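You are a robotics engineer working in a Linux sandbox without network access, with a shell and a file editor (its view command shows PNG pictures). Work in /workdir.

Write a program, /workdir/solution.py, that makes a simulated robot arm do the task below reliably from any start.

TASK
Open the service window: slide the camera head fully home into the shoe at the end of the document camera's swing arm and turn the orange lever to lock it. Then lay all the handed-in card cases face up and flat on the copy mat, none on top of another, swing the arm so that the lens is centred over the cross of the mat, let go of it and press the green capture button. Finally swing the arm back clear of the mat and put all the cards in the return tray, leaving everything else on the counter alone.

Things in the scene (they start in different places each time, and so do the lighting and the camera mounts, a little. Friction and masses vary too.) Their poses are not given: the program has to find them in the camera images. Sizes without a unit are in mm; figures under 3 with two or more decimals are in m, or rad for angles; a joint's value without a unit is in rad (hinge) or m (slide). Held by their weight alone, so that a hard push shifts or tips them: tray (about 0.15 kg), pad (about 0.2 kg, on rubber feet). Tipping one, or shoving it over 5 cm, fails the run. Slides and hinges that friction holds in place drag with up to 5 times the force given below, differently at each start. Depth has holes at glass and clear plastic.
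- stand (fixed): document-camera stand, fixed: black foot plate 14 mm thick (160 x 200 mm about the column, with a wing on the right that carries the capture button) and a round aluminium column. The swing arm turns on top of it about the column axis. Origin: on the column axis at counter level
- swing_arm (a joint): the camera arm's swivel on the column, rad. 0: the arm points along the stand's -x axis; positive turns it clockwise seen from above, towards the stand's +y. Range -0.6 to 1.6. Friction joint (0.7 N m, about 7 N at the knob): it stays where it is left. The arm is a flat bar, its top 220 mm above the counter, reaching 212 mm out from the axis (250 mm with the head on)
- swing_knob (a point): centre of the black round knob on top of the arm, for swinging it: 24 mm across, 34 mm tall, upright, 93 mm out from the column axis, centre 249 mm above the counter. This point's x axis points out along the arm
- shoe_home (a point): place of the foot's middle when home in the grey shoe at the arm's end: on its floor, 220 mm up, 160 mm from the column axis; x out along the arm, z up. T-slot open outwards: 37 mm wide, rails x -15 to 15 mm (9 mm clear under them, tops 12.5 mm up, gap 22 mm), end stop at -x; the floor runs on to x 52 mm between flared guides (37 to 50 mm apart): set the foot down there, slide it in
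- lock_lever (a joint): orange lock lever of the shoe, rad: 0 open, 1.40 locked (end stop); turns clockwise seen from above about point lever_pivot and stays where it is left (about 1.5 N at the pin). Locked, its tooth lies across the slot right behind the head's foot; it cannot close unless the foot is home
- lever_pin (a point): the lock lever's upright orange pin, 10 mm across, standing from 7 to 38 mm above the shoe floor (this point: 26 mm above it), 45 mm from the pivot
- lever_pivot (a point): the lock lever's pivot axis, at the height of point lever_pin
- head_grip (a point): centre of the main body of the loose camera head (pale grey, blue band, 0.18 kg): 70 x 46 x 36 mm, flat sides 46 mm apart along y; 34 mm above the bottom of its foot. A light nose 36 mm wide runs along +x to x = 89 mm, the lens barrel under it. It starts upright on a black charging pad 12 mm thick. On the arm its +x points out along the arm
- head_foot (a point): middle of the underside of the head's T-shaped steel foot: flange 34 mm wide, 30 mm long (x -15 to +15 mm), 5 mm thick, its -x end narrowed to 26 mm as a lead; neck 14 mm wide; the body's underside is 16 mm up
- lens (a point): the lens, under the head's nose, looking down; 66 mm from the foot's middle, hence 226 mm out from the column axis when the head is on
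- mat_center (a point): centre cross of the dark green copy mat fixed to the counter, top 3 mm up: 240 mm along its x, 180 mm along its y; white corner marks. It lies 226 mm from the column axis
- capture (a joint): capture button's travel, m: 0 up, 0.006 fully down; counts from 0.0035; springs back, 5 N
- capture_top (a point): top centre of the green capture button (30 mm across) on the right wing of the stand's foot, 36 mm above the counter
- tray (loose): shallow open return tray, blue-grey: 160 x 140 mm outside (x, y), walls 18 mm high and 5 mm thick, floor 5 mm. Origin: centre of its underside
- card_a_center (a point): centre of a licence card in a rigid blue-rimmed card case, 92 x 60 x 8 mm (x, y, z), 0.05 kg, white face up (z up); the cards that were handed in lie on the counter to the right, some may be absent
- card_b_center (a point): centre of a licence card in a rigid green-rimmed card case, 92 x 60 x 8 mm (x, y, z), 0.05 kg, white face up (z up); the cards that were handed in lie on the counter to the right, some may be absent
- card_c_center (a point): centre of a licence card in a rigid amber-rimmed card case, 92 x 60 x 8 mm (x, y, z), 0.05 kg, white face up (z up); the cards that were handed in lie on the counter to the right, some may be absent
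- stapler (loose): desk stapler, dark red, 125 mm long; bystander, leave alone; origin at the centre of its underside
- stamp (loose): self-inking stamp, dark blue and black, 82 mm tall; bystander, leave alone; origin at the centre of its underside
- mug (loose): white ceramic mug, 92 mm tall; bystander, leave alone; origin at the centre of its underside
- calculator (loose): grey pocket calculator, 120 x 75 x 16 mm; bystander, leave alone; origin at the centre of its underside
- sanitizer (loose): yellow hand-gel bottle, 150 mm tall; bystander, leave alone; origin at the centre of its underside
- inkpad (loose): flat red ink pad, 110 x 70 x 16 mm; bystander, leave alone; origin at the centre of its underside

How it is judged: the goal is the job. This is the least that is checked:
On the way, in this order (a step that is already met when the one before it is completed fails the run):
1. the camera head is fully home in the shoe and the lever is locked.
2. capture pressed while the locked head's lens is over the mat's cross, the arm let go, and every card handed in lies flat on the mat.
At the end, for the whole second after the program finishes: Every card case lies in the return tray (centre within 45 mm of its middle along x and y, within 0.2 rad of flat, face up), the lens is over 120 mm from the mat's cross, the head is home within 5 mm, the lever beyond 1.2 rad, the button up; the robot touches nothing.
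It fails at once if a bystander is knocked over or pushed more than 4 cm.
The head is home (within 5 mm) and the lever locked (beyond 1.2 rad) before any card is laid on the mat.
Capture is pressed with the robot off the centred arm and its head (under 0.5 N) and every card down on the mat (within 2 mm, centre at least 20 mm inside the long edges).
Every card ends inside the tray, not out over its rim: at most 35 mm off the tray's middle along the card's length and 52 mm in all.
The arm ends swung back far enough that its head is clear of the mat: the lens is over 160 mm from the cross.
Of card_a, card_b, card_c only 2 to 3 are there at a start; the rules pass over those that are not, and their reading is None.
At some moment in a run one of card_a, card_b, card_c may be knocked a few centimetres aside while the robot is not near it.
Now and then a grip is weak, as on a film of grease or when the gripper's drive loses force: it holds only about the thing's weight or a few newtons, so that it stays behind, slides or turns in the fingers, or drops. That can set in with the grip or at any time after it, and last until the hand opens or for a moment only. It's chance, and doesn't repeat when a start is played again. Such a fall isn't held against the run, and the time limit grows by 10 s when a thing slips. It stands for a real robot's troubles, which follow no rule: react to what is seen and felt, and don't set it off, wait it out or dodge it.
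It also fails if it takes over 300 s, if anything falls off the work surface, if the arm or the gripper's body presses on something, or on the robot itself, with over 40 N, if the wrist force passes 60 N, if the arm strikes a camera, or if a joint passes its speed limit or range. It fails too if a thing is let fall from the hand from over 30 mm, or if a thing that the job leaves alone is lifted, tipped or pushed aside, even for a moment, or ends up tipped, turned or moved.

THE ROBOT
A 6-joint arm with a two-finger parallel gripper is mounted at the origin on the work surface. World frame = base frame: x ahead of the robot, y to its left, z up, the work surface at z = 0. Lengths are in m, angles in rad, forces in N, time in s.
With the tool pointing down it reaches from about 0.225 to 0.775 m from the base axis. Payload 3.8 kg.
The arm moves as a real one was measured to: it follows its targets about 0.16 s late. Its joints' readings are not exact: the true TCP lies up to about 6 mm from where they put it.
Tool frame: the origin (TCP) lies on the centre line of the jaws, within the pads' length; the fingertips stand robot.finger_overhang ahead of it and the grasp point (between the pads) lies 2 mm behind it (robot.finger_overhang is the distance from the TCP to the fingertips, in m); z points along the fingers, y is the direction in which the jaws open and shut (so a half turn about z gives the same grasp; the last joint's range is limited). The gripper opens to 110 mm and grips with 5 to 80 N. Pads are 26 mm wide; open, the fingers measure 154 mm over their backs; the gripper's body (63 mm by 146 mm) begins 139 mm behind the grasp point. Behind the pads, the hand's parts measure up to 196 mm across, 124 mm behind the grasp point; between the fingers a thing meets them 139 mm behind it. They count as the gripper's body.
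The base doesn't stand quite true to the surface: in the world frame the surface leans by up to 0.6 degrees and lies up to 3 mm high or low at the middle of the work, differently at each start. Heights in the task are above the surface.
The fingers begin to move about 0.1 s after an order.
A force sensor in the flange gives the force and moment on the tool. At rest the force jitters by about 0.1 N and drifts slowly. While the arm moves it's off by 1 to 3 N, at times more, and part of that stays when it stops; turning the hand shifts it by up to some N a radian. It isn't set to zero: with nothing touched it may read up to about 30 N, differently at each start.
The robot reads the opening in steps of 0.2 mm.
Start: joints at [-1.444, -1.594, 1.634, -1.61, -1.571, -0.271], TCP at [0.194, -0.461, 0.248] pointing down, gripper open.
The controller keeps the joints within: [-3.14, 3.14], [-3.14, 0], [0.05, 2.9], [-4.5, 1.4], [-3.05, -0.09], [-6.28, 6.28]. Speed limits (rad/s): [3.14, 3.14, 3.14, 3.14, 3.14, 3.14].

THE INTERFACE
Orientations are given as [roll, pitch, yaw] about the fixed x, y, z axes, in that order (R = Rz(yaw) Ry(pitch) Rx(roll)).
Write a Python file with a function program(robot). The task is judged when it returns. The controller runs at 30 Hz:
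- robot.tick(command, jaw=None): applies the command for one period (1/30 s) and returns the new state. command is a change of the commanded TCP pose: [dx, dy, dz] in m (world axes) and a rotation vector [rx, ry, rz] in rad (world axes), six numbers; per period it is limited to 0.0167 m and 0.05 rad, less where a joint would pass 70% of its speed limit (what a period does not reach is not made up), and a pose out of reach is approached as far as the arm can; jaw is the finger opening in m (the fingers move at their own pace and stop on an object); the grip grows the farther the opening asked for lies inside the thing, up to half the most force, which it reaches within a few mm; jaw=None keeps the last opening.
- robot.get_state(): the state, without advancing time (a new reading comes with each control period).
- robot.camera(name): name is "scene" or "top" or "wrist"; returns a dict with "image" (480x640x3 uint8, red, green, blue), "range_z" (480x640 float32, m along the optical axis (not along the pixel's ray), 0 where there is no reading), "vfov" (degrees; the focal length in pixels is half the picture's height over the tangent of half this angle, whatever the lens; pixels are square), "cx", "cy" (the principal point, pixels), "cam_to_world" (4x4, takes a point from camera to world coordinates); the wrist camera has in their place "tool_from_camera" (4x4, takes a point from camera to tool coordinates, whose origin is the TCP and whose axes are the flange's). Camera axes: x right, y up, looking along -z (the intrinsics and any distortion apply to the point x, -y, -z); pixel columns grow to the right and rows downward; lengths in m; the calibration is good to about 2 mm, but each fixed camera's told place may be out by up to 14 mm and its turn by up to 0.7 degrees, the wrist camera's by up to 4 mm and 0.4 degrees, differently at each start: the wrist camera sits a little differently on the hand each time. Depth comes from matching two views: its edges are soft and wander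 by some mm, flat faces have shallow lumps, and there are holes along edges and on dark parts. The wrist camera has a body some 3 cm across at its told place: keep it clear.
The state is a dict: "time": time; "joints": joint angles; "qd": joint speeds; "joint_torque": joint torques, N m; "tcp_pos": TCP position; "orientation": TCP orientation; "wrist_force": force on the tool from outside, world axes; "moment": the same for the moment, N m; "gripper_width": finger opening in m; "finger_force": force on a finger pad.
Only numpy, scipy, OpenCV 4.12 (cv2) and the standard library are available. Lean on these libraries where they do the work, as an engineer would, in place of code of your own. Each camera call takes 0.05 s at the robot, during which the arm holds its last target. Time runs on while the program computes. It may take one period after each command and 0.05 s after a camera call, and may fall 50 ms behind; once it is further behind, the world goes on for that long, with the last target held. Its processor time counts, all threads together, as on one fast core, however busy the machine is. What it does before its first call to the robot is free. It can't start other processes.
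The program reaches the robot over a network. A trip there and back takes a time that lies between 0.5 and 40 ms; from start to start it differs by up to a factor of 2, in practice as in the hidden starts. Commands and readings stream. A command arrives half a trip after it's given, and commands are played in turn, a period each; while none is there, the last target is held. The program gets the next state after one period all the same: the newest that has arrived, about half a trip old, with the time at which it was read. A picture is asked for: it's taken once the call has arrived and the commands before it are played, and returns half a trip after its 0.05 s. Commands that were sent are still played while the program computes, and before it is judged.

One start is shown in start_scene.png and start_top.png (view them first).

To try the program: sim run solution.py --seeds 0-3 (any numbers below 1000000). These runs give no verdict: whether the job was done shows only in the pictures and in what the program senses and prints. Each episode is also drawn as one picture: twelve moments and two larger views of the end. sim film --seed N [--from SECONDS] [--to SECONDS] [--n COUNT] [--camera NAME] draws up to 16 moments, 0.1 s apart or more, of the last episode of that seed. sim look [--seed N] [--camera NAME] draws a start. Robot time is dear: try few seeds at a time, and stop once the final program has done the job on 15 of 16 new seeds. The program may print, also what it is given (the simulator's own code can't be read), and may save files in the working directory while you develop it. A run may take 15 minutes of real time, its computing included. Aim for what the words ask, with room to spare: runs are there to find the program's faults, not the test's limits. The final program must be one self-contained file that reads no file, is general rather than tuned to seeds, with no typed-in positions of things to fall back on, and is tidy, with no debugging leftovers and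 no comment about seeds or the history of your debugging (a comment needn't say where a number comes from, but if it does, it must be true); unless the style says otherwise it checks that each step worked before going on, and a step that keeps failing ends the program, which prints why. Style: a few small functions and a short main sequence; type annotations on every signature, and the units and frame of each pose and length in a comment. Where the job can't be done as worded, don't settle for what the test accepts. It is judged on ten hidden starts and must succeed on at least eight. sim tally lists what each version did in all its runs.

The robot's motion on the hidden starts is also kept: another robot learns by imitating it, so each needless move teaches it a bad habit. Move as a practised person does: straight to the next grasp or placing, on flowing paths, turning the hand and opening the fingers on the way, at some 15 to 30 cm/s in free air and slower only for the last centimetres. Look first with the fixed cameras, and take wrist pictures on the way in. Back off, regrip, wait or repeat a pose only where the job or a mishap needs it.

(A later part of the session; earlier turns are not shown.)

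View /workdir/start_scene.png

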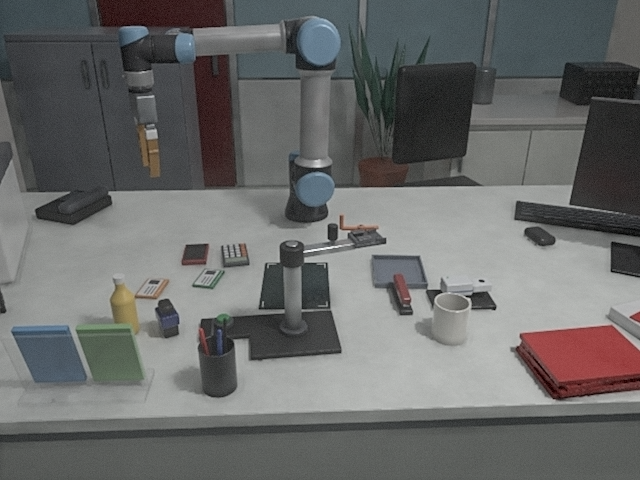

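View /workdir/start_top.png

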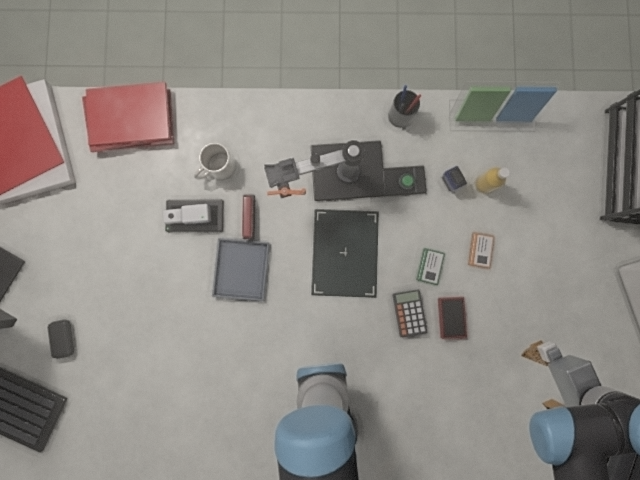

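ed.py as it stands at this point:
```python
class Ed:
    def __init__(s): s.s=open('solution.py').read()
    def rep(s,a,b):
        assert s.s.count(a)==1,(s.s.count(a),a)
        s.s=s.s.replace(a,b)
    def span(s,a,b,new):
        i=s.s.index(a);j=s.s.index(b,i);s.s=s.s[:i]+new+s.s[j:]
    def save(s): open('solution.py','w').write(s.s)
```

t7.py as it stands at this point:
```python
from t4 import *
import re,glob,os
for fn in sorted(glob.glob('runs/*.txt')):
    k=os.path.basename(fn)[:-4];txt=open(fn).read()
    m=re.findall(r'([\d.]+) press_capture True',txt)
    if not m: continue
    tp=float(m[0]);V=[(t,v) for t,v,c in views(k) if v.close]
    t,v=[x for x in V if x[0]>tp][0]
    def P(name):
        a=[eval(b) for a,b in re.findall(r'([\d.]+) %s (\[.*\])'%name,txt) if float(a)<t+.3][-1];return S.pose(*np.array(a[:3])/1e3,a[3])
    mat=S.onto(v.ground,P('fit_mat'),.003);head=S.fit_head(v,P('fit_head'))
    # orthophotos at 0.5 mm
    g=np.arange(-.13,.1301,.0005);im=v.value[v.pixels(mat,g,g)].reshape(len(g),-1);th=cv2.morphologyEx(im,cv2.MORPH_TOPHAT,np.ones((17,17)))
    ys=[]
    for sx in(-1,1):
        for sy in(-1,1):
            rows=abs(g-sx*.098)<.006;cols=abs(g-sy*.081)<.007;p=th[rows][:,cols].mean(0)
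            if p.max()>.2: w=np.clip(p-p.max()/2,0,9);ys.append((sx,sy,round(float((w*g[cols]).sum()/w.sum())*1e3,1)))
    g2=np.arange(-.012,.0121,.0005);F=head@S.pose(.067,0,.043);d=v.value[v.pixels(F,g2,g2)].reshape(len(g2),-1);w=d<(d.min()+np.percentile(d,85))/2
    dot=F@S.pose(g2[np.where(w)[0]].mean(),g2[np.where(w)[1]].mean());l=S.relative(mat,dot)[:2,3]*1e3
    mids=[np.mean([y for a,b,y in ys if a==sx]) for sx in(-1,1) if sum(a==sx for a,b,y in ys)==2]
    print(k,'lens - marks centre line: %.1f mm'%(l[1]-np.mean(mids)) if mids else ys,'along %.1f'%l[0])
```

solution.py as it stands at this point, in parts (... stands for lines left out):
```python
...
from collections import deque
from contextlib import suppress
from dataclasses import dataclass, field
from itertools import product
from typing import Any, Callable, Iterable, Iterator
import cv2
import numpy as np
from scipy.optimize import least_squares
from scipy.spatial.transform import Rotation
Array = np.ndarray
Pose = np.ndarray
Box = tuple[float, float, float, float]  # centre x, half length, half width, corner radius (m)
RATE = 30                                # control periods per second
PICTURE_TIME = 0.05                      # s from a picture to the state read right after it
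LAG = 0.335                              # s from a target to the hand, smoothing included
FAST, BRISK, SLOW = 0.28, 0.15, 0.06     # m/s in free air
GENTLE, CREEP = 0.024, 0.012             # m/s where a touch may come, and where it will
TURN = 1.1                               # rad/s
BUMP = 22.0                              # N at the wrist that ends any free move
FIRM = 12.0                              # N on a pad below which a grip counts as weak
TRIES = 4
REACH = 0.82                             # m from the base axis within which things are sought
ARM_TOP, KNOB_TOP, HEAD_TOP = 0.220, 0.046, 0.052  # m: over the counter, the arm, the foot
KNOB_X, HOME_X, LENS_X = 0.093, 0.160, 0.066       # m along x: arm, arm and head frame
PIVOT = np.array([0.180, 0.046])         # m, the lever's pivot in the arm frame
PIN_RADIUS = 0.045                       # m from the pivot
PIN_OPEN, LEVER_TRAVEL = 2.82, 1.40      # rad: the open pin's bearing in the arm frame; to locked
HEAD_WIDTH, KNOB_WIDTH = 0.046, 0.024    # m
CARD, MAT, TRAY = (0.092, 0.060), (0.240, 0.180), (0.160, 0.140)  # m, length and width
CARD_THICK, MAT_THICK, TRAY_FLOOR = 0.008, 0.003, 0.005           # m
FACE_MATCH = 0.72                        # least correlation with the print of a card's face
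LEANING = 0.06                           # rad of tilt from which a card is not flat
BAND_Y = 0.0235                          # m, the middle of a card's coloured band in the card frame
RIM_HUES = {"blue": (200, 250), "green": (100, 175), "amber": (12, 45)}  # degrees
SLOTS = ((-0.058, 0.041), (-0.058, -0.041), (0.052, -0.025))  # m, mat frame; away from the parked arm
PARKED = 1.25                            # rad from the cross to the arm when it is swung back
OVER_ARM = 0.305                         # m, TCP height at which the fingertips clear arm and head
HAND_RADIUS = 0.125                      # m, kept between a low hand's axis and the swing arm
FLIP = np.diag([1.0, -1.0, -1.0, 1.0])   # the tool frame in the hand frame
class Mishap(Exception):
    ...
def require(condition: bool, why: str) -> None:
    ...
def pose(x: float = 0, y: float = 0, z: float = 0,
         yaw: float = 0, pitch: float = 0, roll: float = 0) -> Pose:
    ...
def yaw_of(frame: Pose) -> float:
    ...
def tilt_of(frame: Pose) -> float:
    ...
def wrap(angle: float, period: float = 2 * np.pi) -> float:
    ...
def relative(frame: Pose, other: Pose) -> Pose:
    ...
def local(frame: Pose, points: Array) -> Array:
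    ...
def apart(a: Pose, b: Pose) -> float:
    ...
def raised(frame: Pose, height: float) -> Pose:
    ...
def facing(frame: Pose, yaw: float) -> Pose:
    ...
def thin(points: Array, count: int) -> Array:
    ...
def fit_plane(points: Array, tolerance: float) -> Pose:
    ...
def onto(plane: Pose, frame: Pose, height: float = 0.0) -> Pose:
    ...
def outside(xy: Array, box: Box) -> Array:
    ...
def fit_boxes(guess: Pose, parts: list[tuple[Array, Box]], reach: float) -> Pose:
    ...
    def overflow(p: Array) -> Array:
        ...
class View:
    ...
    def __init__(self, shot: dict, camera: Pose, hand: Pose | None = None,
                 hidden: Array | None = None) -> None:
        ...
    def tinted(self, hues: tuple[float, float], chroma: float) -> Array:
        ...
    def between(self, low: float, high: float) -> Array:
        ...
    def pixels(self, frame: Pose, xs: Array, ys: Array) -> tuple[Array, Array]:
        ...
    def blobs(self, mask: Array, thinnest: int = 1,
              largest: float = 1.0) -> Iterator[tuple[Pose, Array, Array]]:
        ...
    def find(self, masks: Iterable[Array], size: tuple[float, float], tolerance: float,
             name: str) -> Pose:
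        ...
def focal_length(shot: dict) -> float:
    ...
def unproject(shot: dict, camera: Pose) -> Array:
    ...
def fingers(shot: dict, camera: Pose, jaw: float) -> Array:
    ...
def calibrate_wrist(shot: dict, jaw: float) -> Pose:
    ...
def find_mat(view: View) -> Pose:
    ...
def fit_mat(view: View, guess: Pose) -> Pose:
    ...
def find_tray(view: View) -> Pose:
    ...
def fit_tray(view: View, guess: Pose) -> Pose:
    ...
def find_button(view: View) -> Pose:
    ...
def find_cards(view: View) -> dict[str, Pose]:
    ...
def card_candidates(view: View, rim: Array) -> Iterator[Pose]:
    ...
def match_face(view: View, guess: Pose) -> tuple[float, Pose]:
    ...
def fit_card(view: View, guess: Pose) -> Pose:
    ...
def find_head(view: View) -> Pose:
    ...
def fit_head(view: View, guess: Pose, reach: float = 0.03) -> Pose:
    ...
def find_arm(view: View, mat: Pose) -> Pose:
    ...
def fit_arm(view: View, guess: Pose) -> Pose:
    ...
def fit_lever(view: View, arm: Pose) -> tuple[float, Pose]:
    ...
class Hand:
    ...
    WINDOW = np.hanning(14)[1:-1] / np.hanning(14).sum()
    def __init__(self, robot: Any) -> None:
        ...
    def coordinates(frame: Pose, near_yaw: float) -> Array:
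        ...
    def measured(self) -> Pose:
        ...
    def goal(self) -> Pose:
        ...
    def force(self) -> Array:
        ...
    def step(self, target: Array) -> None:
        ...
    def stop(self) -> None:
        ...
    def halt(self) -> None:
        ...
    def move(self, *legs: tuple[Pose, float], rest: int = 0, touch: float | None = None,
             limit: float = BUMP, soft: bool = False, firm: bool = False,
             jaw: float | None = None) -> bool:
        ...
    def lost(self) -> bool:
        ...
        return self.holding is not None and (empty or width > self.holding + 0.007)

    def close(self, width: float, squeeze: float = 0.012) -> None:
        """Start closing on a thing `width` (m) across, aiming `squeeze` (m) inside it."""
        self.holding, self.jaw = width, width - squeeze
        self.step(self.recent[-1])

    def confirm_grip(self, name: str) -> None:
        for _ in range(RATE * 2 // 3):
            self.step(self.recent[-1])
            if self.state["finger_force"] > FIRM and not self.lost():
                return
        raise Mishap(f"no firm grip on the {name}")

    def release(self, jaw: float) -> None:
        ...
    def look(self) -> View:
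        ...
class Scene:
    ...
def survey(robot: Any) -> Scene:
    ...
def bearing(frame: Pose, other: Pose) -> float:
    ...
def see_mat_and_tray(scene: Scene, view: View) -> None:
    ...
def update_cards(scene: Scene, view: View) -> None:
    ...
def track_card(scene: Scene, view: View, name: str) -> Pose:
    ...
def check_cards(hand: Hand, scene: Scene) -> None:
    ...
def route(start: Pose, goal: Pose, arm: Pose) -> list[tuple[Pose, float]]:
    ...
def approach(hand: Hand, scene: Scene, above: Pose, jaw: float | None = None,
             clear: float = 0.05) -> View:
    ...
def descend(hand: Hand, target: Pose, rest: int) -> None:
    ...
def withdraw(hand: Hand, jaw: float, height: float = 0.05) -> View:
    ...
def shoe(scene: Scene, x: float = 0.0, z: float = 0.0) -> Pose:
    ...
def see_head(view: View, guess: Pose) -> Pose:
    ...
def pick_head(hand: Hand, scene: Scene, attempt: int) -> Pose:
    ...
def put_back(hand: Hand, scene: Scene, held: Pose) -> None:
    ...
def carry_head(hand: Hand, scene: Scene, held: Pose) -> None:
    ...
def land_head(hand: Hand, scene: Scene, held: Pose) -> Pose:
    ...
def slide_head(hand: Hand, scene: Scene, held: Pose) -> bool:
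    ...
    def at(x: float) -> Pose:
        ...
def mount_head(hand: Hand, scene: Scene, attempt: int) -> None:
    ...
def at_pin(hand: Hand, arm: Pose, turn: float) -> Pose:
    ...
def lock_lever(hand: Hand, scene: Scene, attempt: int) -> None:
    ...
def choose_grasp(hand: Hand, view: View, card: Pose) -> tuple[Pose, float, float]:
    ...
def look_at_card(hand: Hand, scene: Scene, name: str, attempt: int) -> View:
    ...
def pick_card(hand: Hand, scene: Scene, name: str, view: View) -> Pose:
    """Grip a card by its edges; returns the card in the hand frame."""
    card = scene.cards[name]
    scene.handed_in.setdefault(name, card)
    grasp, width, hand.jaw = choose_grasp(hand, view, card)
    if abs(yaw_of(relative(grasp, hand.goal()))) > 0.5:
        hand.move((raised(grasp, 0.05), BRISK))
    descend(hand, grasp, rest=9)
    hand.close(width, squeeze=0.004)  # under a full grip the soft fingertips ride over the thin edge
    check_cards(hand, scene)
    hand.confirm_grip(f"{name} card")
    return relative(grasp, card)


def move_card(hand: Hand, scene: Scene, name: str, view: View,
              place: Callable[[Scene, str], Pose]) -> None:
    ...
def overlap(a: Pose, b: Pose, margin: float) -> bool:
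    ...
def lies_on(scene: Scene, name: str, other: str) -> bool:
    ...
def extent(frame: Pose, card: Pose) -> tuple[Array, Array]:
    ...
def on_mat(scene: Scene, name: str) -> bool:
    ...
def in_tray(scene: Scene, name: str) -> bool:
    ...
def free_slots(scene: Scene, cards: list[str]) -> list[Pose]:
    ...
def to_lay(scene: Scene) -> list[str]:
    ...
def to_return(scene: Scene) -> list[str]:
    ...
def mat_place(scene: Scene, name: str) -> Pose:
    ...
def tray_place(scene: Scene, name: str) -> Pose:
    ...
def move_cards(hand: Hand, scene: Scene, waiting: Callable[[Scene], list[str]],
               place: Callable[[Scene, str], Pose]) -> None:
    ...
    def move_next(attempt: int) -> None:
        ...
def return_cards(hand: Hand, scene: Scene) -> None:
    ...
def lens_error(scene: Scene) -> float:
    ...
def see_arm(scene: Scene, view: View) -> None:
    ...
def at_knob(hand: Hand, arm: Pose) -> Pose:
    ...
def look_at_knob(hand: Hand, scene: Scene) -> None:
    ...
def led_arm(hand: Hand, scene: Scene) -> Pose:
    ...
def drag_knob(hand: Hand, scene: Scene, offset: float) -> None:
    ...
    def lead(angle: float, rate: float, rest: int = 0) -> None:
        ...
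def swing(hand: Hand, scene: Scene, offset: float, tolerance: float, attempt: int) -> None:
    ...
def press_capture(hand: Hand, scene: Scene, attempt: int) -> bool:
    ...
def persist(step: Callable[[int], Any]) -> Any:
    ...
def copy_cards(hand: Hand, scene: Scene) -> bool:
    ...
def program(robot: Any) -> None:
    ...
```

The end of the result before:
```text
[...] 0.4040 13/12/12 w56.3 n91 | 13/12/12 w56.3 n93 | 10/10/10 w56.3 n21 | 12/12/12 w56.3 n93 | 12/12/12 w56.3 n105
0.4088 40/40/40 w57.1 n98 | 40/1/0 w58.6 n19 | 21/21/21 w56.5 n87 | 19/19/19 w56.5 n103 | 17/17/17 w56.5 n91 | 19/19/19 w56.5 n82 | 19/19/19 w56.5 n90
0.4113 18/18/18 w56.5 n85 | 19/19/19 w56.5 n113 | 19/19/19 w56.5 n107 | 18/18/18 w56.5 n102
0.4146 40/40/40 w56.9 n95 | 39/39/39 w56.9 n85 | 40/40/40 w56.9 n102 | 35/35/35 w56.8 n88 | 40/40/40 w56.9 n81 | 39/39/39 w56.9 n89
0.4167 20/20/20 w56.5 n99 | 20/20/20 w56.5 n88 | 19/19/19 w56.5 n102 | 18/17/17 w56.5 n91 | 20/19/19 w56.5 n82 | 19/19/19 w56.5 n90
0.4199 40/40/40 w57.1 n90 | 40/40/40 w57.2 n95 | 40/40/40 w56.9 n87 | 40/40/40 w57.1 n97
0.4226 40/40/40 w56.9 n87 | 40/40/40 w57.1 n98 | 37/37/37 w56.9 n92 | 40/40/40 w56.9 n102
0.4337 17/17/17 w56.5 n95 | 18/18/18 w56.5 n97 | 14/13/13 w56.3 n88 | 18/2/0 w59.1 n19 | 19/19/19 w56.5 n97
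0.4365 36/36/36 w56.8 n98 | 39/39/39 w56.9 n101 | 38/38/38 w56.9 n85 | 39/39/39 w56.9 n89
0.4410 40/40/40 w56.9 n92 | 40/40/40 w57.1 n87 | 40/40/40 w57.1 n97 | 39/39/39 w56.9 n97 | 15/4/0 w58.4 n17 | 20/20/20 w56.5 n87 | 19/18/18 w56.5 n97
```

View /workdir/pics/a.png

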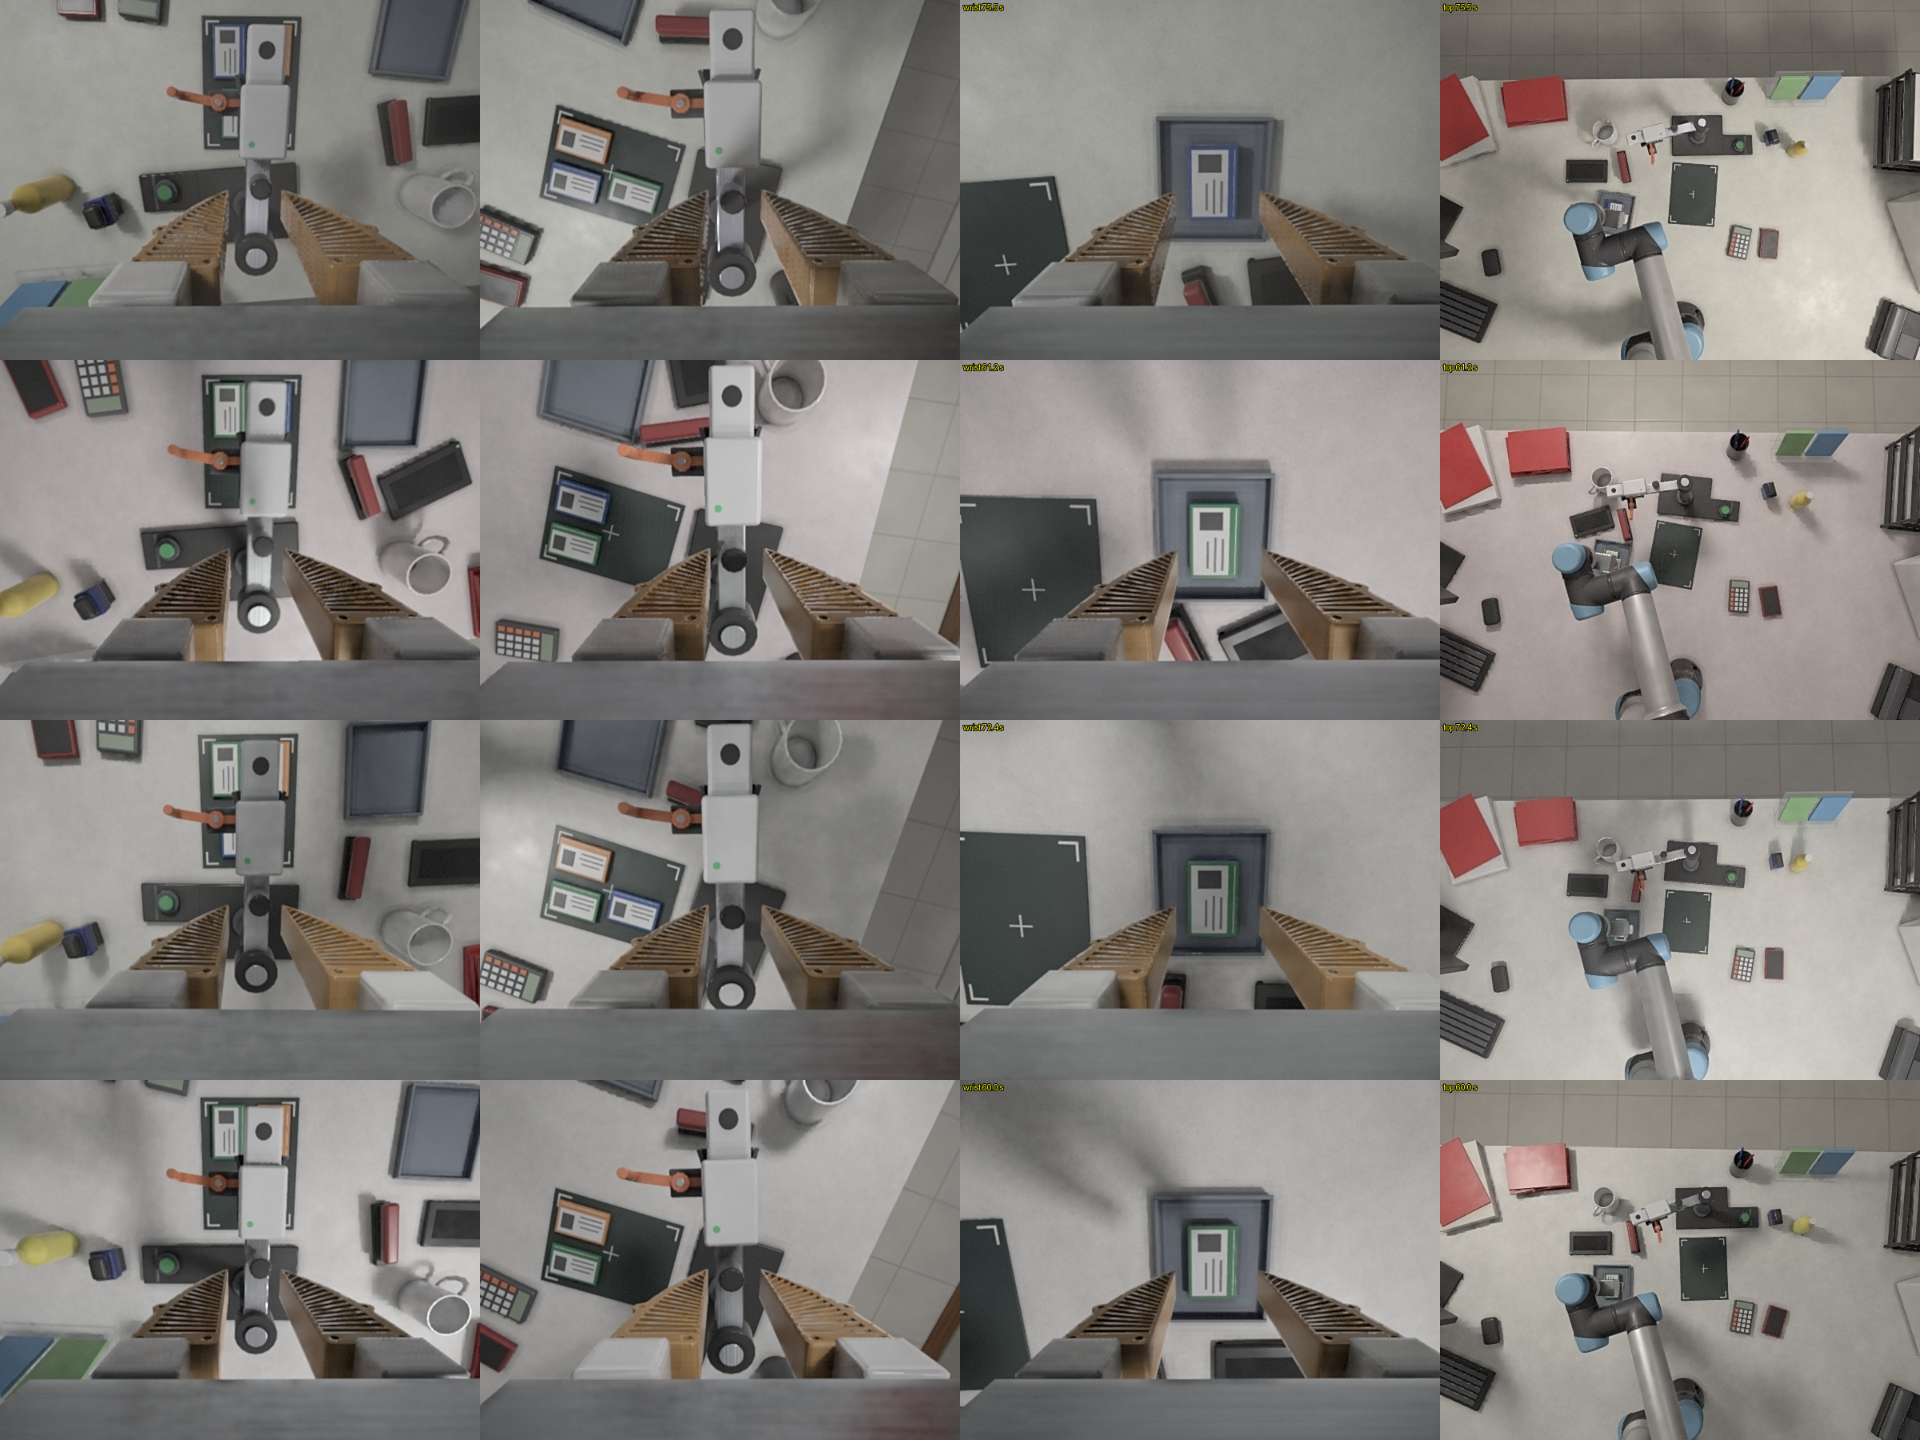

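```bash
cd /workdir && python3 - <<'E'
from ed import Ed
e=Ed()
e.rep('''    def confirm_grip(self, name: str) -> None:
''','''    def confirm_grip(self, name: str, least: float = FIRM) -> None:
        """Wait for a force of `least` (N) on the pads."""
''')
e.rep('''> FIRM and not self.lost():''','''> least and not self.lost():''')
e.rep('''hand.confirm_grip(f"{name} card")''','''hand.confirm_grip(f"{name} card", FIRM / 2)''')
e.save()
E
awk 'length>110' solution.py; python3 -m pyflakes solution.py 2>&1 | head; python3 t7.py 2>&1 | grep -v Warn; md5sum solution.py; sim run solution.py --seeds 200-203
```

```text
0.3894 lens - marks centre line: 1.0 mm along 2.3
0.3940 lens - marks centre line: 1.7 mm along 2.4
0.3965 lens - marks centre line: 0.9 mm along 2.0
0.3966 lens - marks centre line: 1.7 mm along 2.0
0.4040 lens - marks centre line: 3.0 mm along 1.1
0.4059 lens - marks centre line: 2.3 mm along 2.4
0.4088 lens - marks centre line: 0.6 mm along 2.3
0.4113 lens - marks centre line: 1.3 mm along 0.8
0.4146 lens - marks centre line: 1.4 mm along 1.3
0.4167 lens - marks centre line: 1.2 mm along 2.7
0.4199 lens - marks centre line: 0.6 mm along 2.6
0.4226 lens - marks centre line: 1.4 mm along 2.4
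0.4235 lens - marks centre line: 1.4 mm along 1.4
0.4337 lens - marks centre line: 0.3 mm along 0.8
0.4365 lens - marks centre line: 2.8 mm along 2.4
0.4410 lens - marks centre line: 2.6 mm along 1.5
0.4456 lens - marks centre line: 0.4 mm along 2.3
9e922517fe02c59b34c54f75041795e3  solution.py
seed 200: ran (71.08 s, 0.53 s of it while the program computed)
  peaks (forces smoothed over 0.04 s; joint_speed as a share of its limit): {'wrist_N': 20.19, 'joint_speed': 0.44}
  printed:
    Done: the cards are copied and in the tray.
seed 201: ran (72.58 s, 0.58 s of it while the program computed)
  peaks (forces smoothed over 0.04 s; joint_speed as a share of its limit): {'wrist_N': 14.5, 'joint_speed': 0.4}
  printed:
    Done: the cards are copied and in the tray.
seed 202: ran (80.4 s, 0.22 s of it while the program computed)
  peaks (forces smoothed over 0.04 s; joint_speed as a share of its limit): {'wrist_N': 17.73, 'joint_speed': 0.41}
  printed:
    Done: the cards are copied and in the tray.
seed 203: ran (60.35 s, 0.29 s of it while the program computed)
  peaks (forces smoothed over 0.04 s; joint_speed as a share of its limit): {'wrist_N': 19.68, 'joint_speed': 0.41}
  printed:
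    Done: the cards are copied and in the tray.
seed 200 drawn, picture: /workdir/pics/film_68_200.png
seed 201 drawn, picture: /workdir/pics/film_68_201.png
seed 202 drawn, picture: /workdir/pics/film_68_202.png
seed 203 drawn, picture: /workdir/pics/film_68_203.png
4 run
```

```bash
cd /workdir && cat > ends2.py <<'E'
import sys,cv2,numpy as np
# per run: the scene frames around the press (rows 2 and 3 of the overview) and the end views
rows=[]
for f in sys.argv[1:]:
    im=cv2.imread(f'pics/{f}.png');rows.append(np.hstack([im[225:675],im[675:1125]]))
cv2.imwrite('pics/a.png',cv2.resize(np.vstack(rows),None,fx=.8,fy=.8,interpolation=cv2.INTER_AREA))
E
python3 ends2.py film_68_20{0,1,2,3}; sim film --seed 202 --from 16 --to 80 --n 16 --camera wrist; cp pics/$(ls -t pics | head -1) pics/b.png
```

View /workdir/pics/a.png

View /workdir/pics/b.png

```text
picture: /workdir/pics/part_5_202.png
```

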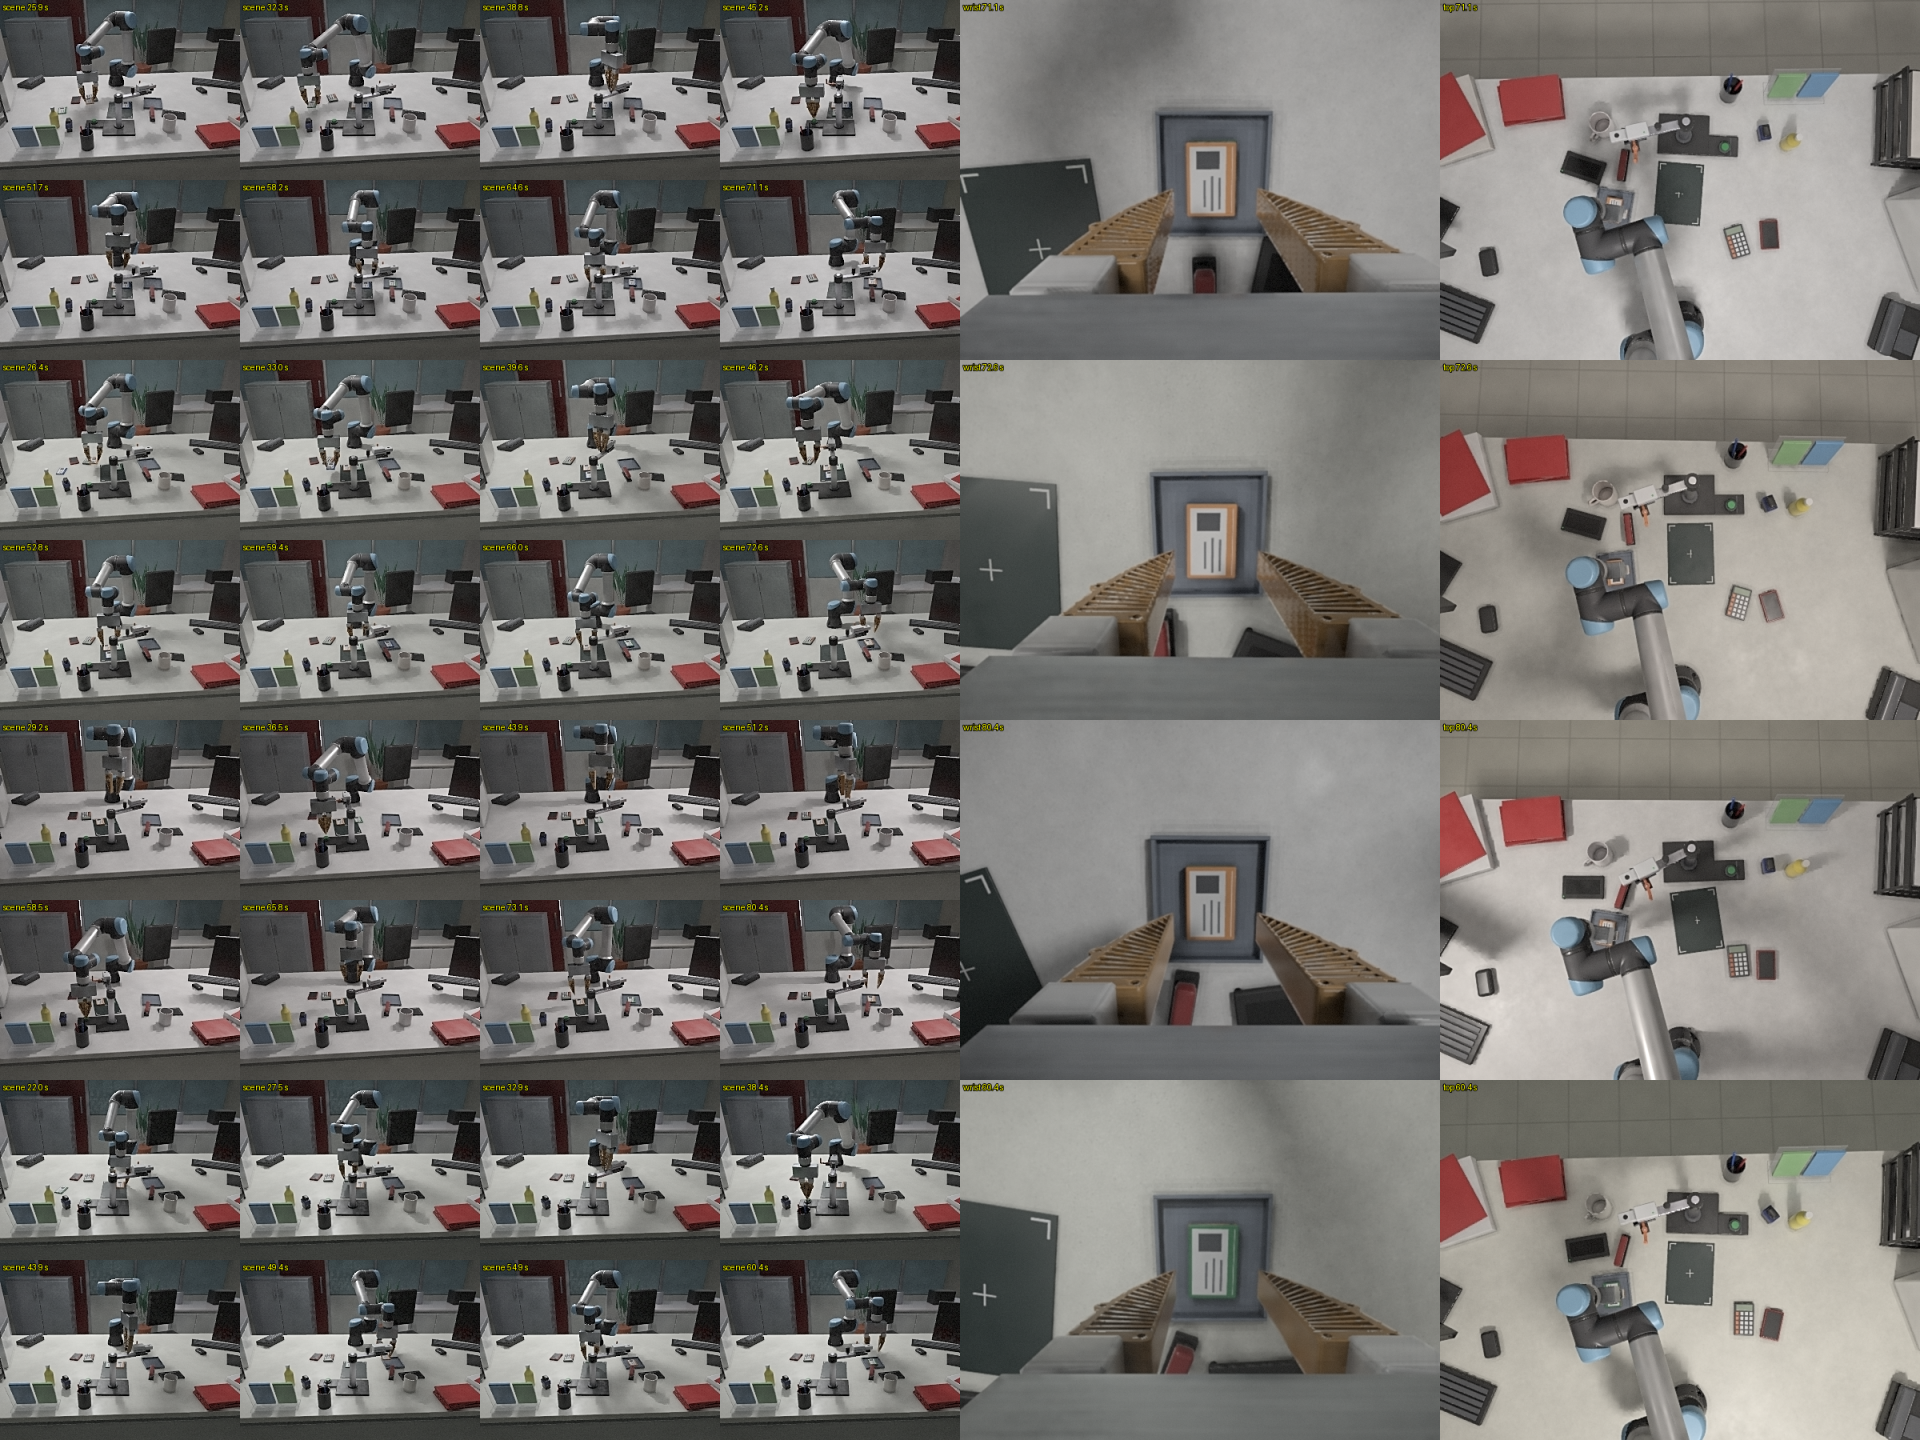

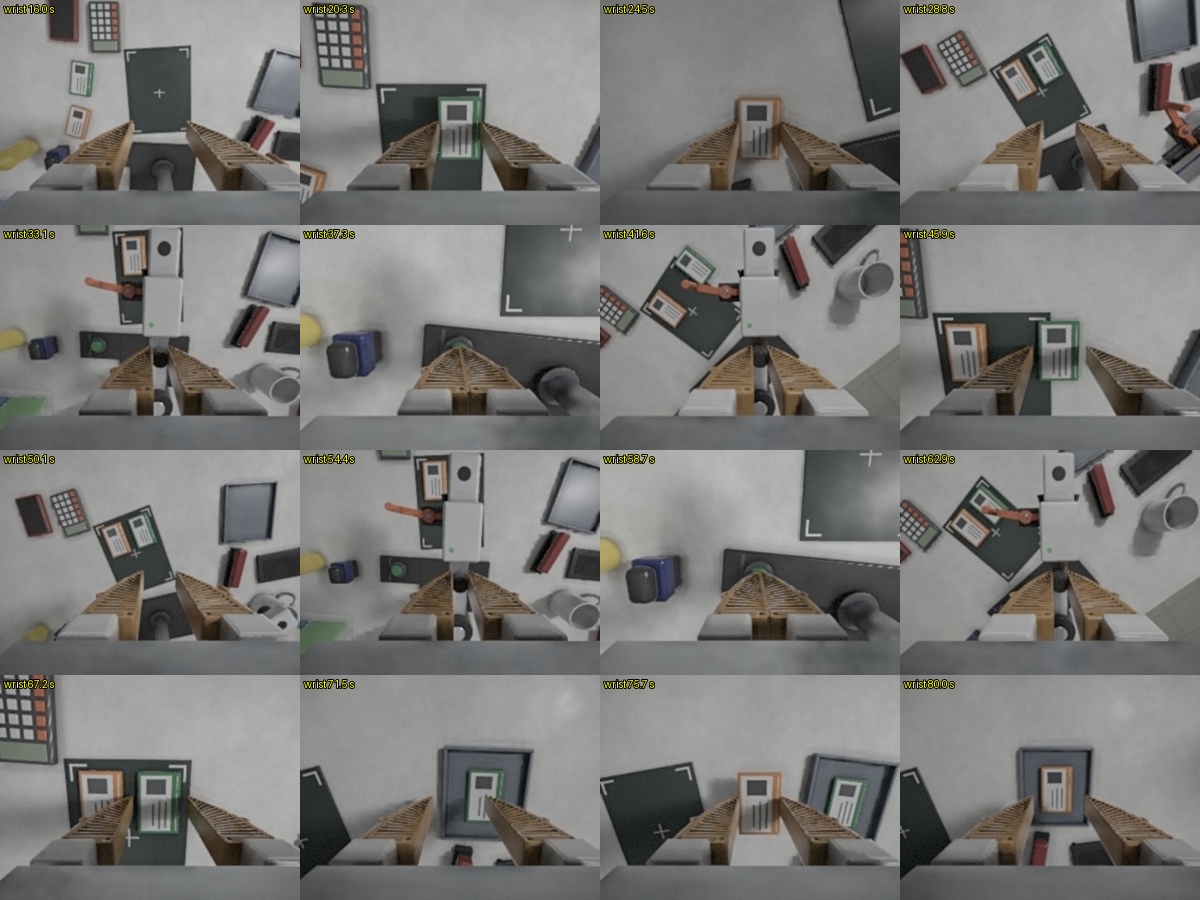

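```bash
cd /workdir && sim film --seed 202 --from 33 --to 39 --n 16 --camera top; cp pics/$(ls -t pics | head -1) pics/b.png;sim film --seed 202 --from 33 --to 39 --n 16 --camera wrist; cp pics/$(ls -t pics | head -1) pics/c.png
```

View /workdir/pics/b.png

View /workdir/pics/c.png

```text
picture: /workdir/pics/part_6_202.png
picture: /workdir/pics/part_7_202.png
```

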